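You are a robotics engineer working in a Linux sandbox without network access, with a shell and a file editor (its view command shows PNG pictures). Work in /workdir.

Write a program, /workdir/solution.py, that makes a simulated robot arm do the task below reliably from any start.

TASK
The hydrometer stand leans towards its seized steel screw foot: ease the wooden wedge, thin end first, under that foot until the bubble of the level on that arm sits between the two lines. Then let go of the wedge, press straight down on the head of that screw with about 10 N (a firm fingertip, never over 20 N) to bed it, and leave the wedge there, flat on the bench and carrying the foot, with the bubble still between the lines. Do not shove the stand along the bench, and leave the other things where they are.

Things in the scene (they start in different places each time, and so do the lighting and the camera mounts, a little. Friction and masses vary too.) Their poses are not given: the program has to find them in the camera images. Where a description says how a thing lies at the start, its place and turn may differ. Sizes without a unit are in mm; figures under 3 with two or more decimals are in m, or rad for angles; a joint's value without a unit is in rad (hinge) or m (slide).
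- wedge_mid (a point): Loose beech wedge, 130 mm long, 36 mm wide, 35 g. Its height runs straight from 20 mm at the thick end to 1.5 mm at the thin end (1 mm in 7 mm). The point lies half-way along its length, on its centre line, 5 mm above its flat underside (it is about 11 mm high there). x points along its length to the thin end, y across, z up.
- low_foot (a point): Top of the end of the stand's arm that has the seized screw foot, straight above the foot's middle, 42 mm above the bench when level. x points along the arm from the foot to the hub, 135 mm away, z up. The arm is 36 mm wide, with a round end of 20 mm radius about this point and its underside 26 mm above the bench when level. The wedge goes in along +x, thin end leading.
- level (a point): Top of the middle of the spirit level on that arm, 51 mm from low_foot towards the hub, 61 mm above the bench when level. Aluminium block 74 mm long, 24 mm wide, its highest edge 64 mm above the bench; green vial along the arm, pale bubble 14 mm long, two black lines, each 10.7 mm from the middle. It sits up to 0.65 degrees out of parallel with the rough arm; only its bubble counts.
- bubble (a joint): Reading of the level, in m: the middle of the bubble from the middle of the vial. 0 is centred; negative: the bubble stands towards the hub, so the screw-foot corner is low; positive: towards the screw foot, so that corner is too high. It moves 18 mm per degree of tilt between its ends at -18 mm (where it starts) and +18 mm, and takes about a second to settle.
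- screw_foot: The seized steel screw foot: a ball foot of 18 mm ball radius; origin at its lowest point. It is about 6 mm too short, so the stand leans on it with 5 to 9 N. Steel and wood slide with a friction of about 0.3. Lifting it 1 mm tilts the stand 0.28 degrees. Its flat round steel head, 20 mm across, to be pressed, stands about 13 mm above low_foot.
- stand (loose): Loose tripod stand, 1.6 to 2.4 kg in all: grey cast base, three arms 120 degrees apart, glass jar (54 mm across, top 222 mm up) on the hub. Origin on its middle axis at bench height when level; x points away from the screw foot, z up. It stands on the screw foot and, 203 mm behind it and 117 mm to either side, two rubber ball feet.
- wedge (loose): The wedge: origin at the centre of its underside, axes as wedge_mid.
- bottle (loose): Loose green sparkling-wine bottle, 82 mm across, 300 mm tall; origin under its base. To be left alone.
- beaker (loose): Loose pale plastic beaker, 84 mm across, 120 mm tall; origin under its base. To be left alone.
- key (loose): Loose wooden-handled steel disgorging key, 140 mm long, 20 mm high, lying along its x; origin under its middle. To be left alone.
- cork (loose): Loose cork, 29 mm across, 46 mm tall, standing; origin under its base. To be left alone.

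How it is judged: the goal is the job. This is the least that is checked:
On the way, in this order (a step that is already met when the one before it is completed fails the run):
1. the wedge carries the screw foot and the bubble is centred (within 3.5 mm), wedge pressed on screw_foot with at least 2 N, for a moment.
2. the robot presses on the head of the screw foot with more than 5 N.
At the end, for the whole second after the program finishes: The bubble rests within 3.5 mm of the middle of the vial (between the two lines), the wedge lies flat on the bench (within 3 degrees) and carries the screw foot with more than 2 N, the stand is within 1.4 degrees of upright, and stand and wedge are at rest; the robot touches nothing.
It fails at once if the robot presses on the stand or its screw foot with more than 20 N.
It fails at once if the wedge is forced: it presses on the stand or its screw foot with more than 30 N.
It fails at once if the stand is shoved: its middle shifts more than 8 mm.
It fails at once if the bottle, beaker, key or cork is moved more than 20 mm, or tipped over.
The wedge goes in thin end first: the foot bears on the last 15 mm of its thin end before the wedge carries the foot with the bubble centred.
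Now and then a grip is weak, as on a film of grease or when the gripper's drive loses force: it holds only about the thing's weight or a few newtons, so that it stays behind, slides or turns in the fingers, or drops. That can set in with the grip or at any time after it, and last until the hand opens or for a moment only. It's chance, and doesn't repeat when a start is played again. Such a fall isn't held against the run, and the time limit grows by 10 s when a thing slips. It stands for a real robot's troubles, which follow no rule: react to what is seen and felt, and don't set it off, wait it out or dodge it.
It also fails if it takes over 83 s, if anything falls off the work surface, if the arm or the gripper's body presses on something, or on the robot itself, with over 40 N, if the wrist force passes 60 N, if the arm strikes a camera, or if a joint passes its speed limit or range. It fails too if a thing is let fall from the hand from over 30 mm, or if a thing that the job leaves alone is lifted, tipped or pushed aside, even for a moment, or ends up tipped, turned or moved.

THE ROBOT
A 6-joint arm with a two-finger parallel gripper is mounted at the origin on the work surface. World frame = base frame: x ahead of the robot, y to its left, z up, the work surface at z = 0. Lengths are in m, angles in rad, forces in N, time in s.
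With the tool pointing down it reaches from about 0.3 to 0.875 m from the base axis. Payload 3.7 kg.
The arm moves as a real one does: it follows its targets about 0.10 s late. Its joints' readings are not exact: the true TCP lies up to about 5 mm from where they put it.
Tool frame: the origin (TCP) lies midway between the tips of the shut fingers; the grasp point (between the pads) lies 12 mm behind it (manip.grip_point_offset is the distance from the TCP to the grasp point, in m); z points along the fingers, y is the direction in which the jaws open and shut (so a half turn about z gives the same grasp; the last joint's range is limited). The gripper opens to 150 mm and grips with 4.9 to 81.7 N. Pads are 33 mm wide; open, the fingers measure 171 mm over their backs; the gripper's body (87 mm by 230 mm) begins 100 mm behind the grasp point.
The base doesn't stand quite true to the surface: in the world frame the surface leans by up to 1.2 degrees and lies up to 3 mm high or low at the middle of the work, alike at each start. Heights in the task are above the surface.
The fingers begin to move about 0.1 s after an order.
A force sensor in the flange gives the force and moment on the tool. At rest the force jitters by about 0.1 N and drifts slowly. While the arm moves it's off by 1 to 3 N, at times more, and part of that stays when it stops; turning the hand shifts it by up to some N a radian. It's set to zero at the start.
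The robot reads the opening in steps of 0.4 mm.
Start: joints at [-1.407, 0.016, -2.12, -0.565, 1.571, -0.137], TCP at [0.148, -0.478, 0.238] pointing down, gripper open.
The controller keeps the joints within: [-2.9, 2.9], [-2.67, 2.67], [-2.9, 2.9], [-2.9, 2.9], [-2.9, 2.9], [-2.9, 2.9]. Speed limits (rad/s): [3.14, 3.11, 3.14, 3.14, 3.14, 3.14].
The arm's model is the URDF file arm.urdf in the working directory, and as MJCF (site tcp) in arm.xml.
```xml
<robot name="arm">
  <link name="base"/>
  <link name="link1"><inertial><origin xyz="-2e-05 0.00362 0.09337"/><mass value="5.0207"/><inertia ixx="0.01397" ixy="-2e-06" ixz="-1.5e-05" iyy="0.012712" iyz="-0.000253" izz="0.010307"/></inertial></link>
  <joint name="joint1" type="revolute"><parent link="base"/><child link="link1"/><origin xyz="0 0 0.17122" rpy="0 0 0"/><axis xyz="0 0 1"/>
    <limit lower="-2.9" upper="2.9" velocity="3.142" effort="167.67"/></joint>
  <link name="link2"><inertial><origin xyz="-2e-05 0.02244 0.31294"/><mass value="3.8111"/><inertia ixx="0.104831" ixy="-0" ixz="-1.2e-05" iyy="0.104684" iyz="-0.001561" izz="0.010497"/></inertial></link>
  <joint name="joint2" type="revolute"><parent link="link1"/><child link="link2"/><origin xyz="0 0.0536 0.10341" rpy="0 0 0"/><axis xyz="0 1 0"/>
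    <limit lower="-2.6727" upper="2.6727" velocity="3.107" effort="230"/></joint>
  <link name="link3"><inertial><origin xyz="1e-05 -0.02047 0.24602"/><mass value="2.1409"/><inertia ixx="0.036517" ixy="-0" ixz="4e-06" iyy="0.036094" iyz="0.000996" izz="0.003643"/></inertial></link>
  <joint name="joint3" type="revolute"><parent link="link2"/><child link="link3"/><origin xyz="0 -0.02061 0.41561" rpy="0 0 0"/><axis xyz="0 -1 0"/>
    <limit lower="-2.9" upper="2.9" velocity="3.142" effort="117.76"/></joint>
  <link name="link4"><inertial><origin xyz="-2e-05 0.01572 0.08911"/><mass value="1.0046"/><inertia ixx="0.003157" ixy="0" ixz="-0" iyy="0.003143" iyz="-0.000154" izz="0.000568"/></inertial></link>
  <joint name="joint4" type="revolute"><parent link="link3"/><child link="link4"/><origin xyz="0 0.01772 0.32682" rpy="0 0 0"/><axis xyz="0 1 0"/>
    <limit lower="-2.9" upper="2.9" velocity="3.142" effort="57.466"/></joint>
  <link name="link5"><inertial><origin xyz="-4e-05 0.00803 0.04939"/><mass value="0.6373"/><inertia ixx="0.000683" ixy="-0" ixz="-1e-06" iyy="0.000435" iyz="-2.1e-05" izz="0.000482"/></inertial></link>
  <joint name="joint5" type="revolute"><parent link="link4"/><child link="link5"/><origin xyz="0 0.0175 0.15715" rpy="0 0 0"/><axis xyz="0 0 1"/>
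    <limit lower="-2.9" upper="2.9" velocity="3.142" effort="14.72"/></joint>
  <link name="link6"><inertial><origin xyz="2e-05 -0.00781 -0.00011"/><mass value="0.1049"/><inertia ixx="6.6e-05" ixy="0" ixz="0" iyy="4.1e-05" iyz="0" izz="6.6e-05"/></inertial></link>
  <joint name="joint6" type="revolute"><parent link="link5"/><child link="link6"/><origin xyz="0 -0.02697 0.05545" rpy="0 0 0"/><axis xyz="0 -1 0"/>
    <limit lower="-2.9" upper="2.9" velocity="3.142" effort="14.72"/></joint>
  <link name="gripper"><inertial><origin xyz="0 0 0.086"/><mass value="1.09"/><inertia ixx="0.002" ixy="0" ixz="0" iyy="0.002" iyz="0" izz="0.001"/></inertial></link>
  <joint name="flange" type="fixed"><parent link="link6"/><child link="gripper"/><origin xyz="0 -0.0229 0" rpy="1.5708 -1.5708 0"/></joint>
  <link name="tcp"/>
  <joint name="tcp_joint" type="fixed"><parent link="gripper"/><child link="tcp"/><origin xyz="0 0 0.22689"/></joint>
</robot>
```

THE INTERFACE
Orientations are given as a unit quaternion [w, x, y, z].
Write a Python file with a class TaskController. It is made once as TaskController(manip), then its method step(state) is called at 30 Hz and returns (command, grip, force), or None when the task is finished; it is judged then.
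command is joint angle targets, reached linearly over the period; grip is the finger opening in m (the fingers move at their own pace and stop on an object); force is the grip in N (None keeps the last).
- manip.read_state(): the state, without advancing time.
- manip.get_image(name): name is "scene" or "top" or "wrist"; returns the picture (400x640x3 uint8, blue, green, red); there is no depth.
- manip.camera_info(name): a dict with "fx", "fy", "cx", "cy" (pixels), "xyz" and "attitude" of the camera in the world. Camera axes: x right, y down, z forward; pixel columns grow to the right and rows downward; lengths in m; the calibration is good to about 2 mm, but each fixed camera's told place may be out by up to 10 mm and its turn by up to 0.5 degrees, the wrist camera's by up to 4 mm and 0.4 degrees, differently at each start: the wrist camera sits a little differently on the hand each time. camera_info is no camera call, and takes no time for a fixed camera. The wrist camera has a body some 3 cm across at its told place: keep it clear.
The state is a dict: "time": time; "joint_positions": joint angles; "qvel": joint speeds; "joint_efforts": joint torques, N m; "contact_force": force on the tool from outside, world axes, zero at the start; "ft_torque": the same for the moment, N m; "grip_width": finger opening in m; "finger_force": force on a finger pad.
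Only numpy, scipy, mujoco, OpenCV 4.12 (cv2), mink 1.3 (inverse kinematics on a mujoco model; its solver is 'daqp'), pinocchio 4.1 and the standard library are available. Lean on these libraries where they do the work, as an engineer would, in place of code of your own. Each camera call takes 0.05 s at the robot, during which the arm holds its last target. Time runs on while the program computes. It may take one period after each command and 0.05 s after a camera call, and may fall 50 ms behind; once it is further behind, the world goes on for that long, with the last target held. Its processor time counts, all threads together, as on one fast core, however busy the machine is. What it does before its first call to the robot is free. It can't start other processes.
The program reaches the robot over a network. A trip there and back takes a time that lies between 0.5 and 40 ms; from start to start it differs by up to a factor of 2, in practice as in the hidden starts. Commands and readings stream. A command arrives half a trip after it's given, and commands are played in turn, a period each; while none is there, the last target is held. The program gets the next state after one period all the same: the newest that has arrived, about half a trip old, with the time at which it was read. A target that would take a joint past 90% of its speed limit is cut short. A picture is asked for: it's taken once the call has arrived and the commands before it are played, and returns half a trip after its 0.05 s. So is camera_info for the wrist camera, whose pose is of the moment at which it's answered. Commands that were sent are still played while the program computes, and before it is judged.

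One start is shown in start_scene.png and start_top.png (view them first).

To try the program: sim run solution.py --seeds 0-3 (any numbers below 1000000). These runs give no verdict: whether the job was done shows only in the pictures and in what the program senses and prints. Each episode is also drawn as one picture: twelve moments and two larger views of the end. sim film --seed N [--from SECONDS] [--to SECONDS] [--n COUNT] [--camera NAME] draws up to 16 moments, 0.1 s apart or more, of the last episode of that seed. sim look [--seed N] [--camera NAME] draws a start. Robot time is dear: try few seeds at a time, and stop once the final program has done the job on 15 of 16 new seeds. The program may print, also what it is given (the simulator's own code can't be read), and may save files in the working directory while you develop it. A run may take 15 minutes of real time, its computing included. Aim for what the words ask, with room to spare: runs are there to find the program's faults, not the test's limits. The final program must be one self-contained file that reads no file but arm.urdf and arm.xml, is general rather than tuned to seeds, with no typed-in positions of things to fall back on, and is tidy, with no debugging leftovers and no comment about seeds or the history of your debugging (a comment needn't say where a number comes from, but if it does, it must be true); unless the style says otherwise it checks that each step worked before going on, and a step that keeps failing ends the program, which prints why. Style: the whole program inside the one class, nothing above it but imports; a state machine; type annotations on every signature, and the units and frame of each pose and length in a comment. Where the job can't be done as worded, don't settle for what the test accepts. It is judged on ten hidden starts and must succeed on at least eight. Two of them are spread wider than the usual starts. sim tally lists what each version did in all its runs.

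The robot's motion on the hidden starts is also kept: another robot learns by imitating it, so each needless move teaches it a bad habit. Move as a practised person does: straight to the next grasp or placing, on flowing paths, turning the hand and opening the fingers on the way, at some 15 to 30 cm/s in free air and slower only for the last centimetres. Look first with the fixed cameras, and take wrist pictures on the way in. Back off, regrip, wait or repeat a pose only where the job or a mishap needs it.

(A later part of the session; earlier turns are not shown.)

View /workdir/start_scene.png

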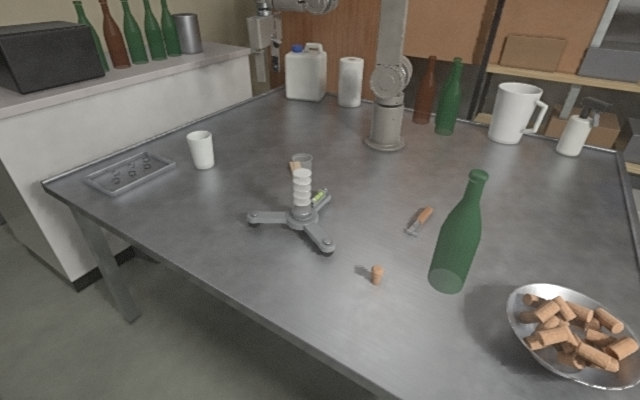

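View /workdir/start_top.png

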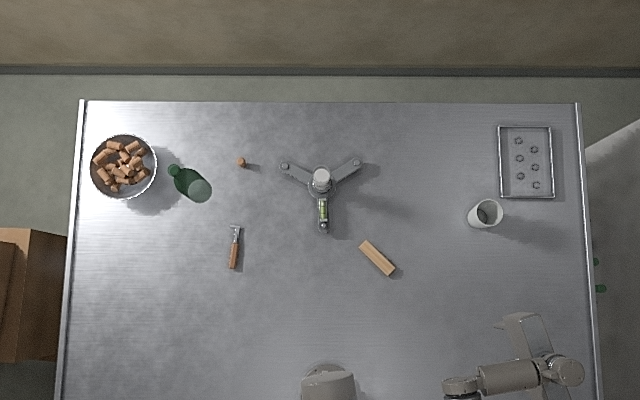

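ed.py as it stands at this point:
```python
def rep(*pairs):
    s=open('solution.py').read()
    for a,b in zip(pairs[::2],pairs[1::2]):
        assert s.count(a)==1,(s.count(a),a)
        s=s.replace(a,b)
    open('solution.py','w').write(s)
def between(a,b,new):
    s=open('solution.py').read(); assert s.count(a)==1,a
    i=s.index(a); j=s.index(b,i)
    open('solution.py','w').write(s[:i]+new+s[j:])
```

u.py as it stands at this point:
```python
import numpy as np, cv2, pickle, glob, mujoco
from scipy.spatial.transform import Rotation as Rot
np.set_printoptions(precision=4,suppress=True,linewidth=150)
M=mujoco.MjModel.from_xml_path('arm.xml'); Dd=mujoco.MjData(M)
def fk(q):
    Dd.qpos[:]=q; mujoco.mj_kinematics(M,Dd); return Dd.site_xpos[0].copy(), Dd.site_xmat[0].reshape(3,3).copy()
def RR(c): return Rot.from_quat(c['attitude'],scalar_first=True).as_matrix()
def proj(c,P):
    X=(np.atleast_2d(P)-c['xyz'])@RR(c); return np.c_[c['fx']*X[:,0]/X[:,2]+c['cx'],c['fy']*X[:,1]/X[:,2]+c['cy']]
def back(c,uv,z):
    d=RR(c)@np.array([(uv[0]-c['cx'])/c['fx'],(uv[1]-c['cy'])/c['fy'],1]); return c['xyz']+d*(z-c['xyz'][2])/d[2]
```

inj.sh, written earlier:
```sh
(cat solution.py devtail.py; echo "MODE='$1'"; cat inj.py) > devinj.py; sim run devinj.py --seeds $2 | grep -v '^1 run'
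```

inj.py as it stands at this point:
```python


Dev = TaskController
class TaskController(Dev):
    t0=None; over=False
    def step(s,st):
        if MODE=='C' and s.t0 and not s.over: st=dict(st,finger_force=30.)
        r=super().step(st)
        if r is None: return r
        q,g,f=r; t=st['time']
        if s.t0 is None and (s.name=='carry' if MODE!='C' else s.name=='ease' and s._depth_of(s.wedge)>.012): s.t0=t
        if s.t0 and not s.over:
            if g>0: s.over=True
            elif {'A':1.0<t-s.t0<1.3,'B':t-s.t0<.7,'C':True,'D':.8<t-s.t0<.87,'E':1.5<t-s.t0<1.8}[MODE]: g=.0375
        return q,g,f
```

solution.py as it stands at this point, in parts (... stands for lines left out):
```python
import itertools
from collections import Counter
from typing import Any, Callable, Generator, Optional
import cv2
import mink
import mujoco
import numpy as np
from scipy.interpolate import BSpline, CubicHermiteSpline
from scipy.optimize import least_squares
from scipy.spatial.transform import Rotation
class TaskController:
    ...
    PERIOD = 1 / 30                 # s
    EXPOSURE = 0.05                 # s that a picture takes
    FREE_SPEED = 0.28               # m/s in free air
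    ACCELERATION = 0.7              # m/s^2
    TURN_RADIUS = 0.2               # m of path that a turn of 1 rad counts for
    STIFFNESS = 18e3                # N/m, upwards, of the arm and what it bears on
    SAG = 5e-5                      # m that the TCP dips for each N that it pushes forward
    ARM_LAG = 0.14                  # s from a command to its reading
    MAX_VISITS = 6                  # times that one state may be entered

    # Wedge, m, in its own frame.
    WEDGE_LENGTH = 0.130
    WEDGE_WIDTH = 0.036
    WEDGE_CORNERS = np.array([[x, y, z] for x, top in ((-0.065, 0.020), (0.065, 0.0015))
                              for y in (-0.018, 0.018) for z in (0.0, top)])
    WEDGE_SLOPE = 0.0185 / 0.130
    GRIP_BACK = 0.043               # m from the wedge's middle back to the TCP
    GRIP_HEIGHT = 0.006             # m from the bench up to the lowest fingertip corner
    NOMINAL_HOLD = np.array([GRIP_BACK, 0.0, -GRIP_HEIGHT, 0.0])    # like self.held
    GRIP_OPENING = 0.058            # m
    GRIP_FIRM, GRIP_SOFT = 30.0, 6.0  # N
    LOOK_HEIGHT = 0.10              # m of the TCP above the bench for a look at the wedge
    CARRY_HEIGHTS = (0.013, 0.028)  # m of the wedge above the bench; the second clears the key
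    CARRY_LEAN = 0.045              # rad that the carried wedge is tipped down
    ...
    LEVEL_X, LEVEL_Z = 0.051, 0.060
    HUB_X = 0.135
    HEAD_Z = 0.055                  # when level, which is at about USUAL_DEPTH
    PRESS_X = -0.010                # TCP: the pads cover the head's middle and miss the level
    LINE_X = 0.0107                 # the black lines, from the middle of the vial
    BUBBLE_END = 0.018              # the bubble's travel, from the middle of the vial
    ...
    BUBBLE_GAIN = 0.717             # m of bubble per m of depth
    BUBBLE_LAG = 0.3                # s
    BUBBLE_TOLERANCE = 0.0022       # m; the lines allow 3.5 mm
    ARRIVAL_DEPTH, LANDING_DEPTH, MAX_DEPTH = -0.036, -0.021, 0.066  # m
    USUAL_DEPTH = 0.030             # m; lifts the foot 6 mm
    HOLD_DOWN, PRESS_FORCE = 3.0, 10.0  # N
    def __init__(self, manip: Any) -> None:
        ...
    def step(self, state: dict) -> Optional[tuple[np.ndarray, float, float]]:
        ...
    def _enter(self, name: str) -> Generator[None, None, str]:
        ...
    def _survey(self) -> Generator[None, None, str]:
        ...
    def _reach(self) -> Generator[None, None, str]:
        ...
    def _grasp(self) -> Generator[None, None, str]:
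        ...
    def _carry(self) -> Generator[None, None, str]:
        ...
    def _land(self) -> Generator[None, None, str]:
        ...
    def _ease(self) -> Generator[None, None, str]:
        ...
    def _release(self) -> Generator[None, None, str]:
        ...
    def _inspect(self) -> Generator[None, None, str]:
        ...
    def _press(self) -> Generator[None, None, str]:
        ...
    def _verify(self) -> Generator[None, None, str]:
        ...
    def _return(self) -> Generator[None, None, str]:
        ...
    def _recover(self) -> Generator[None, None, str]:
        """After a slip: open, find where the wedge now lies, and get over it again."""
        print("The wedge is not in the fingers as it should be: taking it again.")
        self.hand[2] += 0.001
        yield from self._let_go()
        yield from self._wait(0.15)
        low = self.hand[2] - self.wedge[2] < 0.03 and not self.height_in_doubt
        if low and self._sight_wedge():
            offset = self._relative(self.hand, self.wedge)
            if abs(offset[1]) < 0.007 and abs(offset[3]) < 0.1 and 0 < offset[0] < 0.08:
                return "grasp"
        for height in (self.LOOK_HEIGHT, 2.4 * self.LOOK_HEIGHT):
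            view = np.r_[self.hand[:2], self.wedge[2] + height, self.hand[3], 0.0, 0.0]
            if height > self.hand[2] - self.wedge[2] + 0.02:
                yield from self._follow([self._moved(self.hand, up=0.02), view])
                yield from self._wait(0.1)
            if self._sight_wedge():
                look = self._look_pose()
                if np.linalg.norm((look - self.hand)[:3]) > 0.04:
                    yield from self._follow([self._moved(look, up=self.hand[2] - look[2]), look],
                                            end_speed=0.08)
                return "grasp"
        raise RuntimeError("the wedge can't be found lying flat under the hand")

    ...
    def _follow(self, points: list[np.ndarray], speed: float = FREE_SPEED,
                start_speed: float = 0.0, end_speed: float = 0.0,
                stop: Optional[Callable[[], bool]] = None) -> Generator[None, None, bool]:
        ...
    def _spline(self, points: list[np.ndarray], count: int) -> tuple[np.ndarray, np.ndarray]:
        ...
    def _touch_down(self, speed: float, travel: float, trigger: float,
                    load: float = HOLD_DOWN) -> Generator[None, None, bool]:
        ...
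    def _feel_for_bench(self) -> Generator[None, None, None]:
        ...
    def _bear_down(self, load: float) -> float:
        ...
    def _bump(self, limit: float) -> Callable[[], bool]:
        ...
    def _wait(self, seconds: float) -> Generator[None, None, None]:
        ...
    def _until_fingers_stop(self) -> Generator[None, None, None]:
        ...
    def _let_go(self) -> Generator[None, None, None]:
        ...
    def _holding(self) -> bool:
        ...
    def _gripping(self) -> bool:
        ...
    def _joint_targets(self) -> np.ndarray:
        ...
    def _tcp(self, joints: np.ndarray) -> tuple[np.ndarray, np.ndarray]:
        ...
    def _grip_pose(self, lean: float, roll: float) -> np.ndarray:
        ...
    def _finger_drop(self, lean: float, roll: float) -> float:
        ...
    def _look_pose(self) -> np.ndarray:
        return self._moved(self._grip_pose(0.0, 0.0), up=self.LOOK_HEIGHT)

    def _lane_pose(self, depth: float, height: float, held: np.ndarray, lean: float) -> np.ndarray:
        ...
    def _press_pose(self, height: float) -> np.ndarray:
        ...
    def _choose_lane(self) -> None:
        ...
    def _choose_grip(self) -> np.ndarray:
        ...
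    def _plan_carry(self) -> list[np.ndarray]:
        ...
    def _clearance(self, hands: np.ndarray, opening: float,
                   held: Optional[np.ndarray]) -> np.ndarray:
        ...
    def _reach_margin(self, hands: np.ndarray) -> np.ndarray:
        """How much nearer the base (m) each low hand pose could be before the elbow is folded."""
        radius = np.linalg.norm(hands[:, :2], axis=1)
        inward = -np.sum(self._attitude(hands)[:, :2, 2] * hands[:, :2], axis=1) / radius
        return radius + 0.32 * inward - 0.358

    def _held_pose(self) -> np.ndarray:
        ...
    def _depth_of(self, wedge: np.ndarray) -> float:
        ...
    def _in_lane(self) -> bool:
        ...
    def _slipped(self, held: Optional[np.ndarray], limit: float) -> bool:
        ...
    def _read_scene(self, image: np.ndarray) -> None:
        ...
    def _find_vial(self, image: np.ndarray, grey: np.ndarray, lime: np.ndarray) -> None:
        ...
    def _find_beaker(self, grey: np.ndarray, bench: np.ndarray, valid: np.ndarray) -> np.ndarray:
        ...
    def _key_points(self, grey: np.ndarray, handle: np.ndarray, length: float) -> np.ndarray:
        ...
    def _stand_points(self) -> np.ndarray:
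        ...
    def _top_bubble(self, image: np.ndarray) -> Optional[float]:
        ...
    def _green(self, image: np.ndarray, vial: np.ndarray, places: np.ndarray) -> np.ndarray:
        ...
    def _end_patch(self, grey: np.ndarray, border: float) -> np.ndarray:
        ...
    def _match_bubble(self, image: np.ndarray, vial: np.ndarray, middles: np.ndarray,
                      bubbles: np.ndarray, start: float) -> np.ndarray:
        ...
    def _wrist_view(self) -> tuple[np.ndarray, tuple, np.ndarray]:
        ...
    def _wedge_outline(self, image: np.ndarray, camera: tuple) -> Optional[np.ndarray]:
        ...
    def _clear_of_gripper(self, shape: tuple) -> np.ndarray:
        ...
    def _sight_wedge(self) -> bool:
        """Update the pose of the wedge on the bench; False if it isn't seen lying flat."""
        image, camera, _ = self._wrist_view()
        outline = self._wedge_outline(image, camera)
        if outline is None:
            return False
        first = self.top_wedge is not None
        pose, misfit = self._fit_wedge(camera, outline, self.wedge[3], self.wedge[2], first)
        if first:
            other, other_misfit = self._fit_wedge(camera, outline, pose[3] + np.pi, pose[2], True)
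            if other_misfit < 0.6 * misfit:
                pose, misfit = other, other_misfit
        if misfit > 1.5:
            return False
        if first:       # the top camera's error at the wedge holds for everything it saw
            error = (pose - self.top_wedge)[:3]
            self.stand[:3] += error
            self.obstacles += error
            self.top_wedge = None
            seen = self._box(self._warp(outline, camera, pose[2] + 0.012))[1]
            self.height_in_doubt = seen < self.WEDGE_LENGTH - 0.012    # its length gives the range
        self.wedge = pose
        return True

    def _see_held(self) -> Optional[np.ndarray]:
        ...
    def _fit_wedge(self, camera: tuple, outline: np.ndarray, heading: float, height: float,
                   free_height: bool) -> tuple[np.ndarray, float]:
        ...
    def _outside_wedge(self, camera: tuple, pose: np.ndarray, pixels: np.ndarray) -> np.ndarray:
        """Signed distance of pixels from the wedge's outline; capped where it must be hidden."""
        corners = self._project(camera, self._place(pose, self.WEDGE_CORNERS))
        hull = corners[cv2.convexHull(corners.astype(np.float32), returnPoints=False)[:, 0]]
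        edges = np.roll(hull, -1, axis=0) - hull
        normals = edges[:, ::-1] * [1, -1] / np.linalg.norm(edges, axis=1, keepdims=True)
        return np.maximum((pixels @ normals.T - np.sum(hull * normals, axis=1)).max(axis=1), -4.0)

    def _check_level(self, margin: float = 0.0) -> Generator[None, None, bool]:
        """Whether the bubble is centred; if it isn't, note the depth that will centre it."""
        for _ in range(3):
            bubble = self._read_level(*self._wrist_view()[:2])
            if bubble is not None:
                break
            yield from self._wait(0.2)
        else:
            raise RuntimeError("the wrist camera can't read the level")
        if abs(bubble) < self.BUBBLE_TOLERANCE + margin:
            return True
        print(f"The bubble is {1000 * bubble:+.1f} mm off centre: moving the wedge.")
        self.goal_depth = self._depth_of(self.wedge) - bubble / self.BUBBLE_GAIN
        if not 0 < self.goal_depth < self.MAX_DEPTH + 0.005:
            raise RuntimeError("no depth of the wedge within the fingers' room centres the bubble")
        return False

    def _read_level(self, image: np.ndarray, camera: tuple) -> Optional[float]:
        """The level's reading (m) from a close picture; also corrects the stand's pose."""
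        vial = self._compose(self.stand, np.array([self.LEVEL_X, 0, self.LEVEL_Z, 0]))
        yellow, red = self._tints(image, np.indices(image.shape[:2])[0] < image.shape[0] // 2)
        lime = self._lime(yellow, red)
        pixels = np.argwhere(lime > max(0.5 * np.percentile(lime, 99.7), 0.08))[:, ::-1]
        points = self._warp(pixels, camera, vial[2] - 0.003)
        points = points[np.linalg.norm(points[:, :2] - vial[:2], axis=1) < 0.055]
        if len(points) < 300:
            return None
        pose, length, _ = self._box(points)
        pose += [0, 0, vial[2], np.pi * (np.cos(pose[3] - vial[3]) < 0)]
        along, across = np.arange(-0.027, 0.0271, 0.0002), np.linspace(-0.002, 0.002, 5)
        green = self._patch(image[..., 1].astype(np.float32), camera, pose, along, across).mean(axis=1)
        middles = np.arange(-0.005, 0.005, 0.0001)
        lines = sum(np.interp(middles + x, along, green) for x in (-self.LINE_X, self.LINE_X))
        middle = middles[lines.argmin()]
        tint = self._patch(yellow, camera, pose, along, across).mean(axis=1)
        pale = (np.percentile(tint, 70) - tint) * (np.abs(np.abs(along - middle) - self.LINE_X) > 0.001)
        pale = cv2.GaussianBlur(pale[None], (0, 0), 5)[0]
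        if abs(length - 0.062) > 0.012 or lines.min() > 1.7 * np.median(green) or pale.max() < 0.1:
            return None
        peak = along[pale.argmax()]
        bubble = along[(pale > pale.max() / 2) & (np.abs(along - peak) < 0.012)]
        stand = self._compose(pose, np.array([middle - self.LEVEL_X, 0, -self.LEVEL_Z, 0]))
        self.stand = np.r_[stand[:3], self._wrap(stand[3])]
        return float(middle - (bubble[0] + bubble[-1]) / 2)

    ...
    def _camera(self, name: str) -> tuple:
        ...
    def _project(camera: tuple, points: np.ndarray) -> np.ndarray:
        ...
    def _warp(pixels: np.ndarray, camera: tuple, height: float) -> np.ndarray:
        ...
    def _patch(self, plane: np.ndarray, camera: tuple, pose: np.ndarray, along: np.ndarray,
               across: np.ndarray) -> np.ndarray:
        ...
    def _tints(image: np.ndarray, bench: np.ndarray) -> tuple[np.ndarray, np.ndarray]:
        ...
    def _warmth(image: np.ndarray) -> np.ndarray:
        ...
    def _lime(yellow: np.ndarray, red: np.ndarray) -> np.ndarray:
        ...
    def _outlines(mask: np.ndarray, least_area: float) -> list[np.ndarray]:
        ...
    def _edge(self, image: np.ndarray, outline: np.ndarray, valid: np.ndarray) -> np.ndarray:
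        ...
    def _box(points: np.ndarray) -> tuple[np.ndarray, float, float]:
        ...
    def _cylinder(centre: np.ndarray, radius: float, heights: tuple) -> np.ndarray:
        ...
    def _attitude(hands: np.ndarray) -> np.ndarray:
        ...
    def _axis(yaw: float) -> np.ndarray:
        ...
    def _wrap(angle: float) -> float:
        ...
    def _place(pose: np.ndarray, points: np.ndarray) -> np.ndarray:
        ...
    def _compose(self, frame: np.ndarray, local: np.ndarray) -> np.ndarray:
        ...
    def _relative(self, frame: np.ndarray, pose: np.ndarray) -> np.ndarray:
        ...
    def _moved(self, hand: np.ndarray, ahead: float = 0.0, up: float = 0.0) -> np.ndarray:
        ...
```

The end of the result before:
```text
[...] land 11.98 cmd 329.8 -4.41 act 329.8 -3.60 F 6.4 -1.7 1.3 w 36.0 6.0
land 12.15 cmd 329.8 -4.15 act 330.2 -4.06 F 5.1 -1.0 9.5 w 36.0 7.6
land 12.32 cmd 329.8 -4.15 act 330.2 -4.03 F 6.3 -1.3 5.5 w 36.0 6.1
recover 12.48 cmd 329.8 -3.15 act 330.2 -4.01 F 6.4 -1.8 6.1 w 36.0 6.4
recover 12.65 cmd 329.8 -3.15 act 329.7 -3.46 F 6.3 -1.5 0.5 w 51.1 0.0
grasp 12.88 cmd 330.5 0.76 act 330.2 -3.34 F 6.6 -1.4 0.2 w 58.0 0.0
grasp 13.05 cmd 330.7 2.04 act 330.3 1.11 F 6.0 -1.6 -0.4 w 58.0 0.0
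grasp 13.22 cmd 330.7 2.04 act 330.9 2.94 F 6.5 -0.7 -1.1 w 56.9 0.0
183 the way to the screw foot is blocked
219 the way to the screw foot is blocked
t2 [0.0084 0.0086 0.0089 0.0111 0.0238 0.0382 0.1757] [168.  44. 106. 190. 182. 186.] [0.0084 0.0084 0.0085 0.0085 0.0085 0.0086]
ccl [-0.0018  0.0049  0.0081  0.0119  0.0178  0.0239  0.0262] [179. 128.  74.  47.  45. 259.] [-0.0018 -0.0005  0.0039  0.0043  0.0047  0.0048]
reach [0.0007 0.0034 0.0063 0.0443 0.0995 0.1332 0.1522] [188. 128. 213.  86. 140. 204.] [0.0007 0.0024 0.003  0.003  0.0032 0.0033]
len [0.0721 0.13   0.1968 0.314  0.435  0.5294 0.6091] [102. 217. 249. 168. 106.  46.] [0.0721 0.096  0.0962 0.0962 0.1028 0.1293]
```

```bash
cd /workdir; cat > e14.py <<'E'
from ed import *
rep('''        return self._moved(self._grip_pose(0.0, 0.0), up=self.LOOK_HEIGHT)
''','''        """Hand pose above the grip, from which the wrist camera sees the whole wedge."""
        look = self._moved(self._grip_pose(0.0, 0.0), up=self.LOOK_HEIGHT)
        look[4] = max(-self._reach_margin(look[None])[0] / self.LEAN_REACH, 0.0)
        return look
''','radius + 0.32 * inward - 0.358','radius + self.LEAN_REACH * inward - self.LEAST_REACH',
'''    MAX_VISITS =''','''    LEAST_REACH = 0.358             # m from the base axis, upright at the bench, elbow at 2.85 rad
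    LEAN_REACH = 0.32               # m nearer for each rad that the hand leans outwards
    MAX_VISITS =''','self.wedge[2] + height, self.hand[3], 0.0, 0.0]','self.wedge[2] + height, self.hand[3:5], 0.0]')
E
python3 e14.py; sed -i "s/'E':1.5<t-s.t0<1.8/'E':1.35<t-s.t0<1.65/" inj.py; sh inj.sh A 7; sh inj.sh E 12; sh inj.sh B 13; sed -n 1,400p solution.py; awk 'length>100{print FILENAME": "FNR}' solution.py
```

```text
seed 7: ran (22.05 s, 0.11 s of it while the program computed)
  peaks (forces smoothed over 0.04 s; joint_speed as a share of its limit): {'wrist_N': 11.91, 'joint_speed': 0.49}
  printed:
    carry hand [ 0.4928  0.217   0.0021 -0.4922  0.      0.    ] held [ 0.0438 -0.0002 -0.006   0.    ] wz -0.0039
    The wedge is not in the fingers as it should be: taking it again.
    carry hand [ 0.3317  0.1499  0.0021 -0.1847  0.      0.    ] held [ 0.0436 -0.0004 -0.006   0.    ] wz -0.0039
    ease hand [ 0.3388  0.122   0.0023 -0.1845  0.015   0.    ] held [ 0.0434 -0.0003 -0.006   0.    ] wz -0.0037
    level 0.6 stand fix [ 2.8  2.4 -0.  -5.3] depth 21.0 aside 2.4
    level 0.0 stand fix [ 0.  0.  0. -3.] depth 21.0 aside 2.4
    Done: the wedge carries the foot, the screw is bedded and the bubble is centred.
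    reach@0.2 grasp@3.5 H0.8 carry@4.9 recover@6.1 grasp@7.3 H0.6 carry@8.7 land@9.3 H-0.2 ease@10.5 H0.0 (5:-17.6) (8:-13.8) H0.0 (12:-10.8) (16:-9.4) (19:-6.0) H0.0 (21:-3.8) (23:-2.0) (23:-1.0) (24:-0.6) H0.0 release@15.2 inspect@16.4 press@16.4 verify@20.7
    grasp Fz [0.  3.3] dFxy 2.4; carry Fz [-1.   4.8] dFxy 2.0; land Fz [-1.4  6.5] dFxy 2.2; ease Fz [0.  8.4] dFxy 10.4; press Fz [-1.5 10.2] dFxy 6.0; headerr -2.0 shove -0.1 id 265062
seed 7 drawn, picture: /workdir/pics/film_32_7.png
seed 12: ran (20.34 s, 0.1 s of it while the program computed)
  peaks (forces smoothed over 0.04 s; joint_speed as a share of its limit): {'wrist_N': 22.63, 'joint_speed': 0.29}
  printed:
    carry hand [0.3767 0.1902 0.0032 0.1174 0.     0.    ] held [ 0.0434 -0.001  -0.006   0.    ] wz -0.0028
    ease hand [ 0.4586  0.1491  0.0042 -0.3942  0.015   0.    ] held [ 0.0438 -0.0009 -0.006   0.    ] wz -0.0018
    level 0.3 stand fix [  2.7   4.4  -0.  -18.1] depth 41.5 aside 4.0
    level -0.4 stand fix [-0.1  0.1  0.   3.9] depth 41.6 aside 4.1
    Done: the wedge carries the foot, the screw is bedded and the bubble is centred.
    reach@0.2 grasp@3.5 H0.4 carry@4.8 land@5.9 H0.4 ease@7.0 H0.0 (5:-18.8) (9:-18.6) H0.0 (12:-18.6) (16:-18.8) H0.0 (23:-17.6) (27:-17.0) H0.0 (31:-13.4) (34:-10.6) (38:-7.8) H0.0 (41:-5.8) (43:-3.0) (44:-1.8) (44:-1.0) H0.0 release@13.0 inspect@14.2 press@14.2 verify@19.0
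    grasp Fz [-0.9  2. ] dFxy 2.1; carry Fz [-1.4  0.5] dFxy 1.4; land Fz [-0.5  7.2] dFxy 2.4; ease Fz [-0.7 19.7] dFxy 11.9; press Fz [-1.6 10. ] dFxy 7.4; headerr -3.2 shove 0.0 id 288731
seed 12 drawn, picture: /workdir/pics/film_33_12.png
seed 13: ran (19.8 s, 0.09 s of it while the program computed)
  peaks (forces smoothed over 0.04 s; joint_speed as a share of its limit): {'wrist_N': 11.19, 'joint_speed': 0.28}
  printed:
    carry hand [0.4636 0.163  0.0036 0.3307 0.     0.    ] held [ 0.0436 -0.004  -0.006   0.    ] wz -0.0024
    The wedge is not in the fingers as it should be: taking it again.
    carry hand [0.4637 0.1614 0.0036 0.3461 0.0019 0.    ] held [ 0.0436 -0.0038 -0.006   0.    ] wz -0.0024
    ease hand [ 0.4074 -0.025   0.0037 -0.077   0.0169  0.    ] held [ 0.044  -0.0036 -0.006   0.    ] wz -0.0024
    level 0.4 stand fix [-0.3  2.3 -0.  -2.4] depth 18.3 aside 2.0
    level -0.3 stand fix [-0.2  0.4  0.  -3.4] depth 18.4 aside 2.4
    Done: the wedge carries the foot, the screw is bedded and the bubble is centred.
    reach@0.2 grasp@3.5 H0.6 carry@4.9 recover@5.1 grasp@5.4 H0.6 carry@6.3 land@7.7 H0.4 ease@8.9 H0.0 (7:-12.2) H0.0 (11:-8.8) (14:-6.0) (16:-3.2) (17:-1.8) (18:-0.2) H0.0 release@12.8 inspect@14.0 press@14.0 verify@18.4
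    grasp Fz [-1.2  2.3] dFxy 2.0; carry Fz [-1.5  3.4] dFxy 1.9; land Fz [-0.7  6.5] dFxy 1.6; ease Fz [0.3 9.3] dFxy 10.1; press Fz [-2.6 10.1] dFxy 6.3; headerr -2.3 shove 0.6 id 305292
seed 13 drawn, picture: /workdir/pics/film_34_13.png
import itertools
from collections import Counter
from typing import Any, Callable, Generator, Optional

import cv2
import mink
import mujoco
import numpy as np
from scipy.interpolate import BSpline, CubicHermiteSpline
from scipy.optimize import least_squares
from scipy.spatial.transform import Rotation


class TaskController:
    """Levels the hydrometer stand with the wedge, then beds its screw foot.

    A state machine. Each state is a generator that yields once per control period and
    returns the name of the next state:

        survey > reach > grasp > carry > land > ease > release > inspect > press > verify

    A slip leads to 'recover', a bubble found off centre to 'return'; both go on to 'grasp'.

    Units are m, rad, N and s. Everything is in the world (base) frame unless stated.
    hand pose:  [x, y, z, yaw, lean, roll] of the TCP. With all angles zero the fingers point
                down and the wrist camera is on the +x side; lean moves the wrist that way.
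    thing pose: [x, y, z, yaw] with z the bench height there. The wedge's is the middle of its
                underside, x to the thin end; the stand's is under the screw foot, x to the hub.
    camera:     (3x3 intrinsics in pixels, position, 3x3 rotation from camera to world).
    depth:      how far the wedge's thin end is past the middle of the screw foot.
    """

    PERIOD = 1 / 30                 # s
    EXPOSURE = 0.05                 # s that a picture takes
    FREE_SPEED = 0.28               # m/s in free air
    ACCELERATION = 0.7              # m/s^2
    TURN_RADIUS = 0.2               # m of path that a turn of 1 rad counts for
    STIFFNESS = 18e3                # N/m, upwards, of the arm and what it bears on
    SAG = 5e-5                      # m that the TCP dips for each N that it pushes forward
    ARM_LAG = 0.14                  # s from a command to its reading
    LEAST_REACH = 0.358             # m from the base axis, upright at the bench, elbow at 2.85 rad
    LEAN_REACH = 0.32               # m nearer for each rad that the hand leans outwards
    MAX_VISITS = 6                  # times that one state may be entered

    # Wedge, m, in its own frame.
    WEDGE_LENGTH = 0.130
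    WEDGE_WIDTH = 0.036
    WEDGE_CORNERS = np.array([[x, y, z] for x, top in ((-0.065, 0.020), (0.065, 0.0015))
                              for y in (-0.018, 0.018) for z in (0.0, top)])
    WEDGE_SLOPE = 0.0185 / 0.130
    GRIP_BACK = 0.043               # m from the wedge's middle back to the TCP
    GRIP_HEIGHT = 0.006             # m from the bench up to the lowest fingertip corner
    NOMINAL_HOLD = np.array([GRIP_BACK, 0.0, -GRIP_HEIGHT, 0.0])    # like self.held
    GRIP_OPENING = 0.058            # m
    GRIP_FIRM, GRIP_SOFT = 30.0, 6.0  # N
    LOOK_HEIGHT = 0.10              # m of the TCP above the bench for a look at the wedge
    CARRY_HEIGHTS = (0.013, 0.028)  # m of the wedge above the bench; the second clears the key
    CARRY_LEAN = 0.045              # rad that the carried wedge is tipped down

    # Stand, m, in its own frame.
    LEVEL_X, LEVEL_Z = 0.051, 0.060
    HUB_X = 0.135
    HEAD_Z = 0.055                  # when level, which is at about USUAL_DEPTH
    PRESS_X = -0.010                # TCP: the pads cover the head's middle and miss the level
    LINE_X = 0.0107                 # the black lines, from the middle of the vial
    BUBBLE_END = 0.018              # the bubble's travel, from the middle of the vial

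    # Easing the wedge in.
    BUBBLE_GAIN = 0.717             # m of bubble per m of depth
    BUBBLE_LAG = 0.3                # s
    BUBBLE_TOLERANCE = 0.0022       # m; the lines allow 3.5 mm
    ARRIVAL_DEPTH, LANDING_DEPTH, MAX_DEPTH = -0.036, -0.021, 0.066  # m
    USUAL_DEPTH = 0.030             # m; lifts the foot 6 mm
    HOLD_DOWN, PRESS_FORCE = 3.0, 10.0  # N

    def __init__(self, manip: Any) -> None:
        self.manip = manip
        self.model = mujoco.MjModel.from_xml_path("arm.xml")
        self.data = mujoco.MjData(self.model)
        self.arm = mink.Configuration(self.model)
        self.tcp_task = mink.FrameTask("tcp", "site", position_cost=1.0, orientation_cost=0.3)
        self.limits = [mink.ConfigurationLimit(self.model, min_distance_from_limits=0.015)]
        self.states = {
            "survey": self._survey, "reach": self._reach, "grasp": self._grasp,
            "carry": self._carry, "land": self._land, "ease": self._ease,
            "release": self._release, "inspect": self._inspect, "press": self._press,
            "verify": self._verify, "recover": self._recover, "return": self._return}
        self.visits: Counter = Counter()
        self.routine = self._enter("survey")
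        self.state: dict = {}

        self.hand = np.zeros(6)                 # commanded hand pose
        self.opening = self.GRIP_OPENING        # m, commanded
        self.squeeze = self.GRIP_FIRM           # N, commanded
        self.unloaded = 0.0                     # N, vertical force reading out of contact
        self.mount: tuple = ()                  # wrist camera, in the tool frame
        self.top: tuple = ()                    # top camera
        self.top_vial = np.zeros(4)             # pose of the vial's middle, by the top camera
        self.top_green = 0.0                    # the vial's green less blue, by the top camera
        self.top_patch = np.zeros(0)            # the level as the top camera first saw it
        self.top_wedge: Optional[np.ndarray] = None  # wedge pose by the top camera, until used
        self.wedge = np.zeros(4)                # wedge pose
        self.stand = np.zeros(4)                # stand pose
        self.lane_turn = 0.0                    # rad from the stand's x to the wedge's way in
        self.obstacles = np.zeros((0, 3))       # points on everything but the wedge
        self.held = np.zeros(4)                 # wedge pose from the TCP, in the hand's yaw frame
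        self.height_in_doubt = False            # whether the bench must be felt for at the wedge
        self.goal_depth: Optional[float] = None  # m, depth that the wrist camera asked for

    # ------------------------------------------------------------------ state machine

    def step(self, state: dict) -> Optional[tuple[np.ndarray, float, float]]:
        """Run the current state for one period."""
        self.state = state
        try:
            while True:
                try:
                    next(self.routine)
                    return self._joint_targets(), self.opening, self.squeeze
                except StopIteration as finished:
                    if finished.value == "done":
                        return None
                    self.routine = self._enter(finished.value)
        except RuntimeError as reason:
            print(f"Stopped: {reason}.")
            return None

    def _enter(self, name: str) -> Generator[None, None, str]:
        self.visits[name] += 1
        if self.visits[name] > self.MAX_VISITS:
            raise RuntimeError(f"no success after {self.MAX_VISITS} tries at '{name}'")
        return self.states[name]()

    def _survey(self) -> Generator[None, None, str]:
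        """Find everything with the top camera."""
        self.arm.update(self.state["joint_positions"])
        position, rotation = self._tcp(self.arm.q)
        self.hand = np.r_[position, np.arctan2(rotation[1, 0], rotation[0, 0]), 0.0, 0.0]
        matrix, eye, attitude = self._camera("wrist")
        self.mount = (matrix, rotation.T @ (eye - position), rotation.T @ attitude)
        self.top = self._camera("top")
        self._read_scene(self.manip.get_image("top"))
        self._choose_lane()
        yield
        return "reach"

    def _reach(self) -> Generator[None, None, str]:
        """Swing round, above the jar's height, and come down over the wedge."""
        look = self._look_pose()
        bearing = np.mean([np.arctan2(pose[1], pose[0]) for pose in (self.hand, look)])
        middle = (self.hand + look) / 2
        radius = max(np.hypot(*middle[:2]), 0.42)
        middle[:3] = radius * np.cos(bearing), radius * np.sin(bearing), self.hand[2]
        above = self._moved(look, up=0.8 * (self.hand[2] - look[2]))
        yield from self._follow([middle, above, look], end_speed=0.08)
        return "grasp"

    def _grasp(self) -> Generator[None, None, str]:
        """Look at the wedge on the way down and take it by its thick end."""
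        if self.hand[2] - self.wedge[2] > self.LOOK_HEIGHT / 2:
            if not self._sight_wedge():
                return "recover"
            if abs(self._wrap(self.wedge[3] - self.hand[3])) > 0.5:
                yield from self._follow([self._look_pose()])
                return "grasp"
            grip = self._choose_grip()
            path = [self._moved(self.hand, up=-0.015), self._moved(grip, up=0.055),
                    self._moved(grip, up=0.025), grip]
            start_speed = 0.08
        else:
            path, start_speed = [self._grip_pose(*self.hand[4:])], 0.0
        before = self.state["contact_force"][2]
        if not (yield from self._follow(path, 0.16, start_speed,
                                        stop=lambda: self.state["contact_force"][2] > before + 8)):
            self.hand[2] = self._tcp(self.state["joint_positions"])[0][2] + 0.003
        yield from self._wait(0.1)
        if self.height_in_doubt or self.hand[5]:    # a rolled grip has no height to spare
            yield from self._feel_for_bench()
        self.unloaded = self.state["contact_force"][2]
        self.opening, self.squeeze = 0.0, self.GRIP_FIRM
        yield from self._until_fingers_stop()
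        self.height_in_doubt = self.state["grip_width"] < self.WEDGE_WIDTH / 2     # shut above it
        self.held[[0, 2]] = self.GRIP_BACK, self.wedge[2] - self.hand[2]
        held = self._see_held() if self._gripping() else None
        if self._slipped(held, 0.009):
            return "recover"
        self.held = held
        return "ease" if self._in_lane() else "carry"

    def _carry(self) -> Generator[None, None, str]:
        """Carry the wedge low, round the stand, to just before the screw foot."""
        path = self._plan_carry()
        if (yield from self._follow(path, 0.22, end_speed=0.02, stop=lambda: not self._holding())):
            return "land"
        self.hand[2] += 0.008       # keep the fingers off the fallen wedge
        return "recover"

    def _land(self) -> Generator[None, None, str]:
        """Set the wedge down in a soft grip, so that it can settle flat on the bench."""
        self.squeeze = self.GRIP_SOFT
        landed = yield from self._touch_down(0.006, 0.020, 5.0)
        self.squeeze = self.GRIP_FIRM
        yield from self._wait(0.2)
        held = self._see_held() if landed and self._gripping() else None
        if self._slipped(held, 0.005):
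            return "recover"
        self.held = held
        self.stand[2] = self.wedge[2] = max(self.wedge[2], self.hand[2] + held[2])
        return "ease" if self._in_lane() else "recover"

    def _ease(self) -> Generator[None, None, str]:
        """Slide the wedge along the bench until the bubble is centred.

        The wrist camera can't see the vial from here, so the top camera reads the bubble.
        Each reading gives an estimate of the depth that will centre it.
        """
        # m: the depth that the slow bubble shows, and that of the last check for a slip.
        shown = checked = self._depth_of(self._held_pose())
        watch, forward = self.goal_depth is None, self._axis(self.hand[3])
        goal = max(self.USUAL_DEPTH, shown) if watch else self.goal_depth
        estimates: list[float] = []
        began = clock = moved_at = self.state["time"]
        speed, push, at_rest = 0.0, 0.0, self.state["contact_force"].copy()
        for tick in itertools.count():
            self.wedge[[0, 1, 3]] = self._held_pose()[[0, 1, 3]]
            depth, now = self._depth_of(self.wedge), self.state["time"]
            shown += (depth - shown) * (1 - np.exp((clock - now) / self.BUBBLE_LAG))
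            clock = now
            if not self._gripping():
                return "recover"
            last_push, push = push, (at_rest - self.state["contact_force"]) @ forward
            if push > 24.0:
                raise RuntimeError("the wedge is jammed")
            if now - began > 20.0:
                raise RuntimeError("the bubble does not settle")
            to_go = goal - depth - speed * self.ARM_LAG
            arrived = abs(to_go) < (0.0004 if speed else 0.0014)
            moved_at = moved_at if arrived else now
            settled = now - moved_at > 0.4
            if settled or (depth > 0 and abs(depth - checked) > 0.009):
                checked = depth
                if self._slipped(self._see_held(), 0.002):
                    return "recover"
                if settled:
                    return "release"
            elif watch and depth > 0.004 and tick % 6 == 0:
                bubble = self._top_bubble(self.manip.get_image("top"))
                if bubble is not None and bubble > -0.015:
                    estimates.append(shown - bubble / self.BUBBLE_GAIN)
                    goal = min(float(np.median(estimates[-3:])), self.MAX_DEPTH)
                elif bubble is not None and not estimates:  # still at its end: at least this far
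                    goal = min(shown - bubble / self.BUBBLE_GAIN, self.MAX_DEPTH)
            limit = 0.010 if -0.011 < depth < -0.001 else 0.018     # gently under the foot
            wanted = 0.0 if arrived else np.sign(to_go) * np.clip(3 * abs(to_go), 0.003, limit)
            speed = float(np.clip(wanted, speed - 0.004, speed + 0.004))
            self.hand[:3] += speed * self.PERIOD * forward
            self.hand[2] += self.SAG * (push - last_push)
            self._bear_down(self.HOLD_DOWN)
            yield

    def _release(self) -> Generator[None, None, str]:
        """Let go, and hop over to the screw head while the fingers shut."""
        yield from self._let_go()
        hover = self._press_pose(0.024)
        rise = self._moved(self.hand, up=0.035)
        crest = self._moved(self.hand, up=hover[2] - self.hand[2] + 0.008)
        crest[4] = 0.0
        for _ in self._follow([rise, crest, hover], 0.2):
            if self.hand[2] > rise[2] + 0.005:
                self.opening = 0.0
            yield
        return "inspect"

    def _inspect(self) -> Generator[None, None, str]:
        """Read the bubble from close above, and place the screw head exactly."""
        centred = yield from self._check_level()
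        return "press" if centred else "return"

    def _press(self) -> Generator[None, None, str]:
        """Press straight down on the screw head with the shut fingertips."""
        near = self._press_pose(0.007)
        yield from self._follow([self._moved(near, up=0.008), near], 0.05, end_speed=0.004)
        if not (yield from self._touch_down(0.004, 0.016, 2.5, self.PRESS_FORCE)):
            raise RuntimeError("the screw head is not where it was seen")
        firm_for = 0.0
        for _ in range(round(2.0 / self.PERIOD)):
            firm_for += self.PERIOD * (self._bear_down(self.PRESS_FORCE) > 0.9 * self.PRESS_FORCE)
            yield
            if firm_for > 0.5:
                break
        yield from self._follow([self._moved(self.hand, up=0.025)], 0.12)
        return "verify" if firm_for > 0.5 else "press"

    def _verify(self) -> Generator[None, None, str]:
        """Check that the bubble is still between the lines."""
        if not (yield from self._check_level(margin=0.0005)):
            return "return"
        print("Done: the wedge carries the foot, the screw is bedded and the bubble is centred.")
        return "done"

    def _return(self) -> Generator[None, None, str]:
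        """Go back from the screw head to the wedge, to put its depth right."""
        self.opening = self.GRIP_OPENING
        grip = self._choose_grip()
        yield from self._follow([self._moved(grip, up=self.hand[2] - grip[2] + 0.01),
                                 self._moved(grip, up=0.045), self._moved(grip, up=0.01)], 0.2)
        return "grasp"

    def _recover(self) -> Generator[None, None, str]:
        """After a slip: open, find where the wedge now lies, and get over it again."""
        print("The wedge is not in the fingers as it should be: taking it again.")
        self.hand[2] += 0.001
        yield from self._let_go()
        yield from self._wait(0.15)
        low = self.hand[2] - self.wedge[2] < 0.03 and not self.height_in_doubt
        if low and self._sight_wedge():
            offset = self._relative(self.hand, self.wedge)
            if abs(offset[1]) < 0.007 and abs(offset[3]) < 0.1 and 0 < offset[0] < 0.08:
                return "grasp"
        for height in (self.LOOK_HEIGHT, 2.4 * self.LOOK_HEIGHT):
            view = np.r_[self.hand[:2], self.wedge[2] + height, self.hand[3:5], 0.0]
            if height > self.hand[2] - self.wedge[2] + 0.02:
                yield from self._follow([self._moved(self.hand, up=0.02), view])
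                yield from self._wait(0.1)
            if self._sight_wedge():
                look = self._look_pose()
                if np.linalg.norm((look - self.hand)[:3]) > 0.04:
                    yield from self._follow([self._moved(look, up=self.hand[2] - look[2]), look],
                                            end_speed=0.08)
                return "grasp"
        raise RuntimeError("the wedge can't be found lying flat under the hand")

    # ------------------------------------------------------------------ motion

    def _follow(self, points: list[np.ndarray], speed: float = FREE_SPEED,
                start_speed: float = 0.0, end_speed: float = 0.0,
                stop: Optional[Callable[[], bool]] = None) -> Generator[None, None, bool]:
        """Run along the spline with these control hand poses; False if `stop` cut it short."""
        path, along = self._spline(points, 120)
        collided = self._bump(30.0)
        distance, now = 0.0, start_speed
        while distance < along[-1]:
            if stop is not None and stop():
                return False
            if collided():
                raise RuntimeError("the hand ran into something")
            braking = np.sqrt(end_speed ** 2 + 1.2 * self.ACCELERATION * (along[-1] - distance))
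            now = max(min(now + self.ACCELERATION * self.PERIOD, speed, braking), 0.002)
            distance += now * self.PERIOD
            self.hand = np.array([np.interp(distance, along, column) for column in path.T])
            yield
        return True

    def _spline(self, points: list[np.ndarray], count: int) -> tuple[np.ndarray, np.ndarray]:
        """Hand poses on a B-spline from the present pose, and the path length (m) to each."""
        control = np.array([self.hand, *points])
        degree = min(3, len(points))
        knots = np.r_[[0] * degree, np.linspace(0, 1, len(control) - degree + 1), [1] * degree]
        path = BSpline(knots, control, degree)(np.linspace(0, 1, count))
        steps = np.diff(path, axis=0) * np.repeat([1.0, self.TURN_RADIUS], 3)
        return path, np.r_[0.0, np.cumsum(np.linalg.norm(steps, axis=1))]

    def _touch_down(self, speed: float, travel: float, trigger: float,
                    load: float = HOLD_DOWN) -> Generator[None, None, bool]:
        """Sink at `speed` (m/s), `travel` (m) at most, until `trigger` (N); then bear `load` (N)."""
        readings = [self.state["contact_force"][2]]
        for _ in range(round(travel / speed / self.PERIOD)):
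            self.hand[2] -= speed * self.PERIOD
            yield
            force = self.state["contact_force"][2]
            self.unloaded = float(np.median(readings[:21]))
            if force - self.unloaded > trigger:
                height = self._tcp(self.state["joint_positions"])[0][2]
                self.hand[2] = height - load / self.STIFFNESS
                yield from self._wait(0.15)
                return True
            readings.append(force)
        return False

    def _feel_for_bench(self) -> Generator[None, None, None]:
        """Lower the open fingers until one touches the bench, and hold them just clear of it."""
        if not (yield from self._touch_down(0.005, 0.016, 2.5, 0.0)):
            raise RuntimeError("the fingers do not find the bench")
        self.stand[2] = self.wedge[2] = self.hand[2] - self._finger_drop(*self.hand[4:])
        self.hand[2] += 0.001 if self.hand[5] else 0.004
        yield from self._wait(0.2)

    def _bear_down(self, load: float) -> float:
        """One step of height control towards a downward `load` (N); returns the present load."""
        present = self.state["contact_force"][2] - self.unloaded
        self.hand[2] += np.clip(0.14 * (present - load) / self.STIFFNESS, -5e-5, 2e-4)
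        return present

    def _bump(self, limit: float) -> Callable[[], bool]:
        """A test of whether the wrist force has changed by `limit` (N) from now."""
        before = self.state["contact_force"].copy()
        return lambda: np.linalg.norm(self.state["contact_force"] - before) > limit

    def _wait(self, seconds: float) -> Generator[None, None, None]:
        for _ in range(round(seconds / self.PERIOD)):
solution.py: 365
solution.py: 579
solution.py: 726
solution.py: 825
solution.py: 871
solution.py: 876
solution.py: 919
```

```bash
cd /workdir; cat > e15.py <<'E'
from ed import *
between('    def _bump','    def _wait','')
between('''        first = self.top_wedge is not None''','''        if misfit > 1.5:''','''        first = self.top_wedge is not None
        pose, misfit = self._fit_wedge(camera, outline, self.hand[3], self.wedge[2], first)
        whole = self._box(self._warp(outline, camera, pose[2] + 0.012))[1] > 0.9 * self.WEDGE_LENGTH
        if first and whole:     # perspective tells the thick end from the thin
            other, other_misfit = self._fit_wedge(camera, outline, pose[3] + np.pi, pose[2], True)
            if other_misfit < 0.6 * misfit:
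                pose, misfit = other, other_misfit
''')
between('            seen = self._box(','        self.wedge = pose','''            self.height_in_doubt = not whole    # its length is what gives the range
''')
rep('        collided = self._bump(30.0)\n','        at_start = self.state["contact_force"].copy()\n',
'            if collided():','            if np.linalg.norm(self.state["contact_force"] - at_start) > 30.0:',
'self._slipped(held, 0.005)','self._slipped(held, 0.0013)',
'''            if not self._gripping():
                return "recover"
            last_push, push = push, (at_rest - self.state["contact_force"]) @ forward
            if push > 24.0:
                raise RuntimeError("the wedge is jammed")
''','''            last_push, push = push, (at_rest - self.state["contact_force"]) @ forward
            if not self._gripping() or abs(push) > self.MAX_PUSH:
                return "recover"
''',
'''    HOLD_DOWN, PRESS_FORCE = 3.0, 10.0  # N
''','''    HOLD_DOWN, MAX_PUSH, PRESS_FORCE = 3.0, 22.0, 10.0  # N
''',
'"The wedge is not in the fingers as it should be: taking it again."','"The wedge has slipped or is not held well: taking it again."',
'0.004, 0.016, 2.5','0.004, 0.018, 2.5',
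'''`travel` (m) at most, until `trigger` (N); then bear `load` (N)."""''','''up to `travel` (m), until `trigger` (N); then bear `load` (N)."""''',
'''        centred = yield from self._check_level()
        return "press" if centred else "return"
''','''        bubble = yield from self._check_level()
        return "press" if abs(bubble) < self.BUBBLE_TOLERANCE else "return"
''',
'''        if not (yield from self._check_level(margin=0.0005)):
            return "return"
        print("Done: the wedge carries the foot, the screw is bedded and the bubble is centred.")
''','''        bubble = yield from self._check_level()
        if abs(bubble) > self.BUBBLE_TOLERANCE + 0.0005:    # bedding settles it a little
            return "return"
        print(f"Done: the screw is bedded and the bubble is {1000 * bubble:+.1f} mm from centre.")
''',
'''        self.opening = self.GRIP_OPENING
        grip = self._choose_grip()
''','''        print("The bubble is off centre: moving the wedge.")
        if not 0 < self.goal_depth < self.MAX_DEPTH + 0.005:
            raise RuntimeError("no depth of the wedge within the fingers' room centres the bubble")
        self.opening = self.GRIP_OPENING
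        grip = self._choose_grip()
''')
between('    def _check_level','    def _read_level','''    def _check_level(self) -> Generator[None, None, float]:
        """The level's reading (m) by the wrist camera; notes the depth that would centre it."""
        for _ in range(3):
            bubble = self._read_level(*self._wrist_view()[:2])
            if bubble is not None:
                self.goal_depth = self._depth_of(self.wedge) - bubble / self.BUBBLE_GAIN
                return bubble
            yield from self._wait(0.2)
        raise RuntimeError("the wrist camera can't read the level")

''')
E
python3 e15.py; awk 'length>100{print FNR": "$0}' solution.py
cat > t9.py <<'E'
from u import *
from solution import TaskController as T
for f in sorted(glob.glob('d/r_*')):
    R=pickle.load(open(f,'rb')); t=T(None); p=[p for p in R['P'] if p['n']=='wrist'][0]; t.wedge=p['wedge']; t.mount=R['mount']; t.state={'grip_width':.058}
    o=t._wedge_outline(p['im'],p['cam']); a=t._fit_wedge(p['cam'],o,p['tcp'][3],0,True); b=t._fit_wedge(p['cam'],o,p['tcp'][3]+np.pi,a[0][2],True)
    print('%.2f/%.2f'%(a[1],b[1]),end='  ')
E
python3 t9.py
```

```text
576:         return abs(foot[3] + self.lane_turn) < 0.15 and abs(foot[1]) < aside and -0.05 < depth < 0.08
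723:         profile = self._patch(pale, self.top, vial, along, np.array([-0.002, 0, 0.002])).mean(axis=1)
822:         thick_end = ((self._warp(outline, camera, height + 0.020) - pose[:3]) @ self._axis(pose[3])).min()
861:         green = self._patch(image[..., 1].astype(np.float32), camera, pose, along, across).mean(axis=1)
866:         pale = (np.percentile(tint, 70) - tint) * (np.abs(np.abs(along - middle) - self.LINE_X) > 0.001)
909:         blue, green, red = cv2.split(cv2.log(cv2.GaussianBlur(image.astype(np.float32) + 8, (3, 3), 0)))
0.43/0.41  0.25/0.42  0.47/0.63  0.41/0.69  0.42/0.71  0.12/0.44  0.36/0.42  0.56/0.62  0.20/0.56  0.21/0.53  0.25/0.50  0.28/0.71  0.17/0.50  0.25/0.49  0.16/0.46  0.21/0.49  0.20/0.43  0.41/0.57  0.19/0.59  0.13/0.61  0.32/0.47
```

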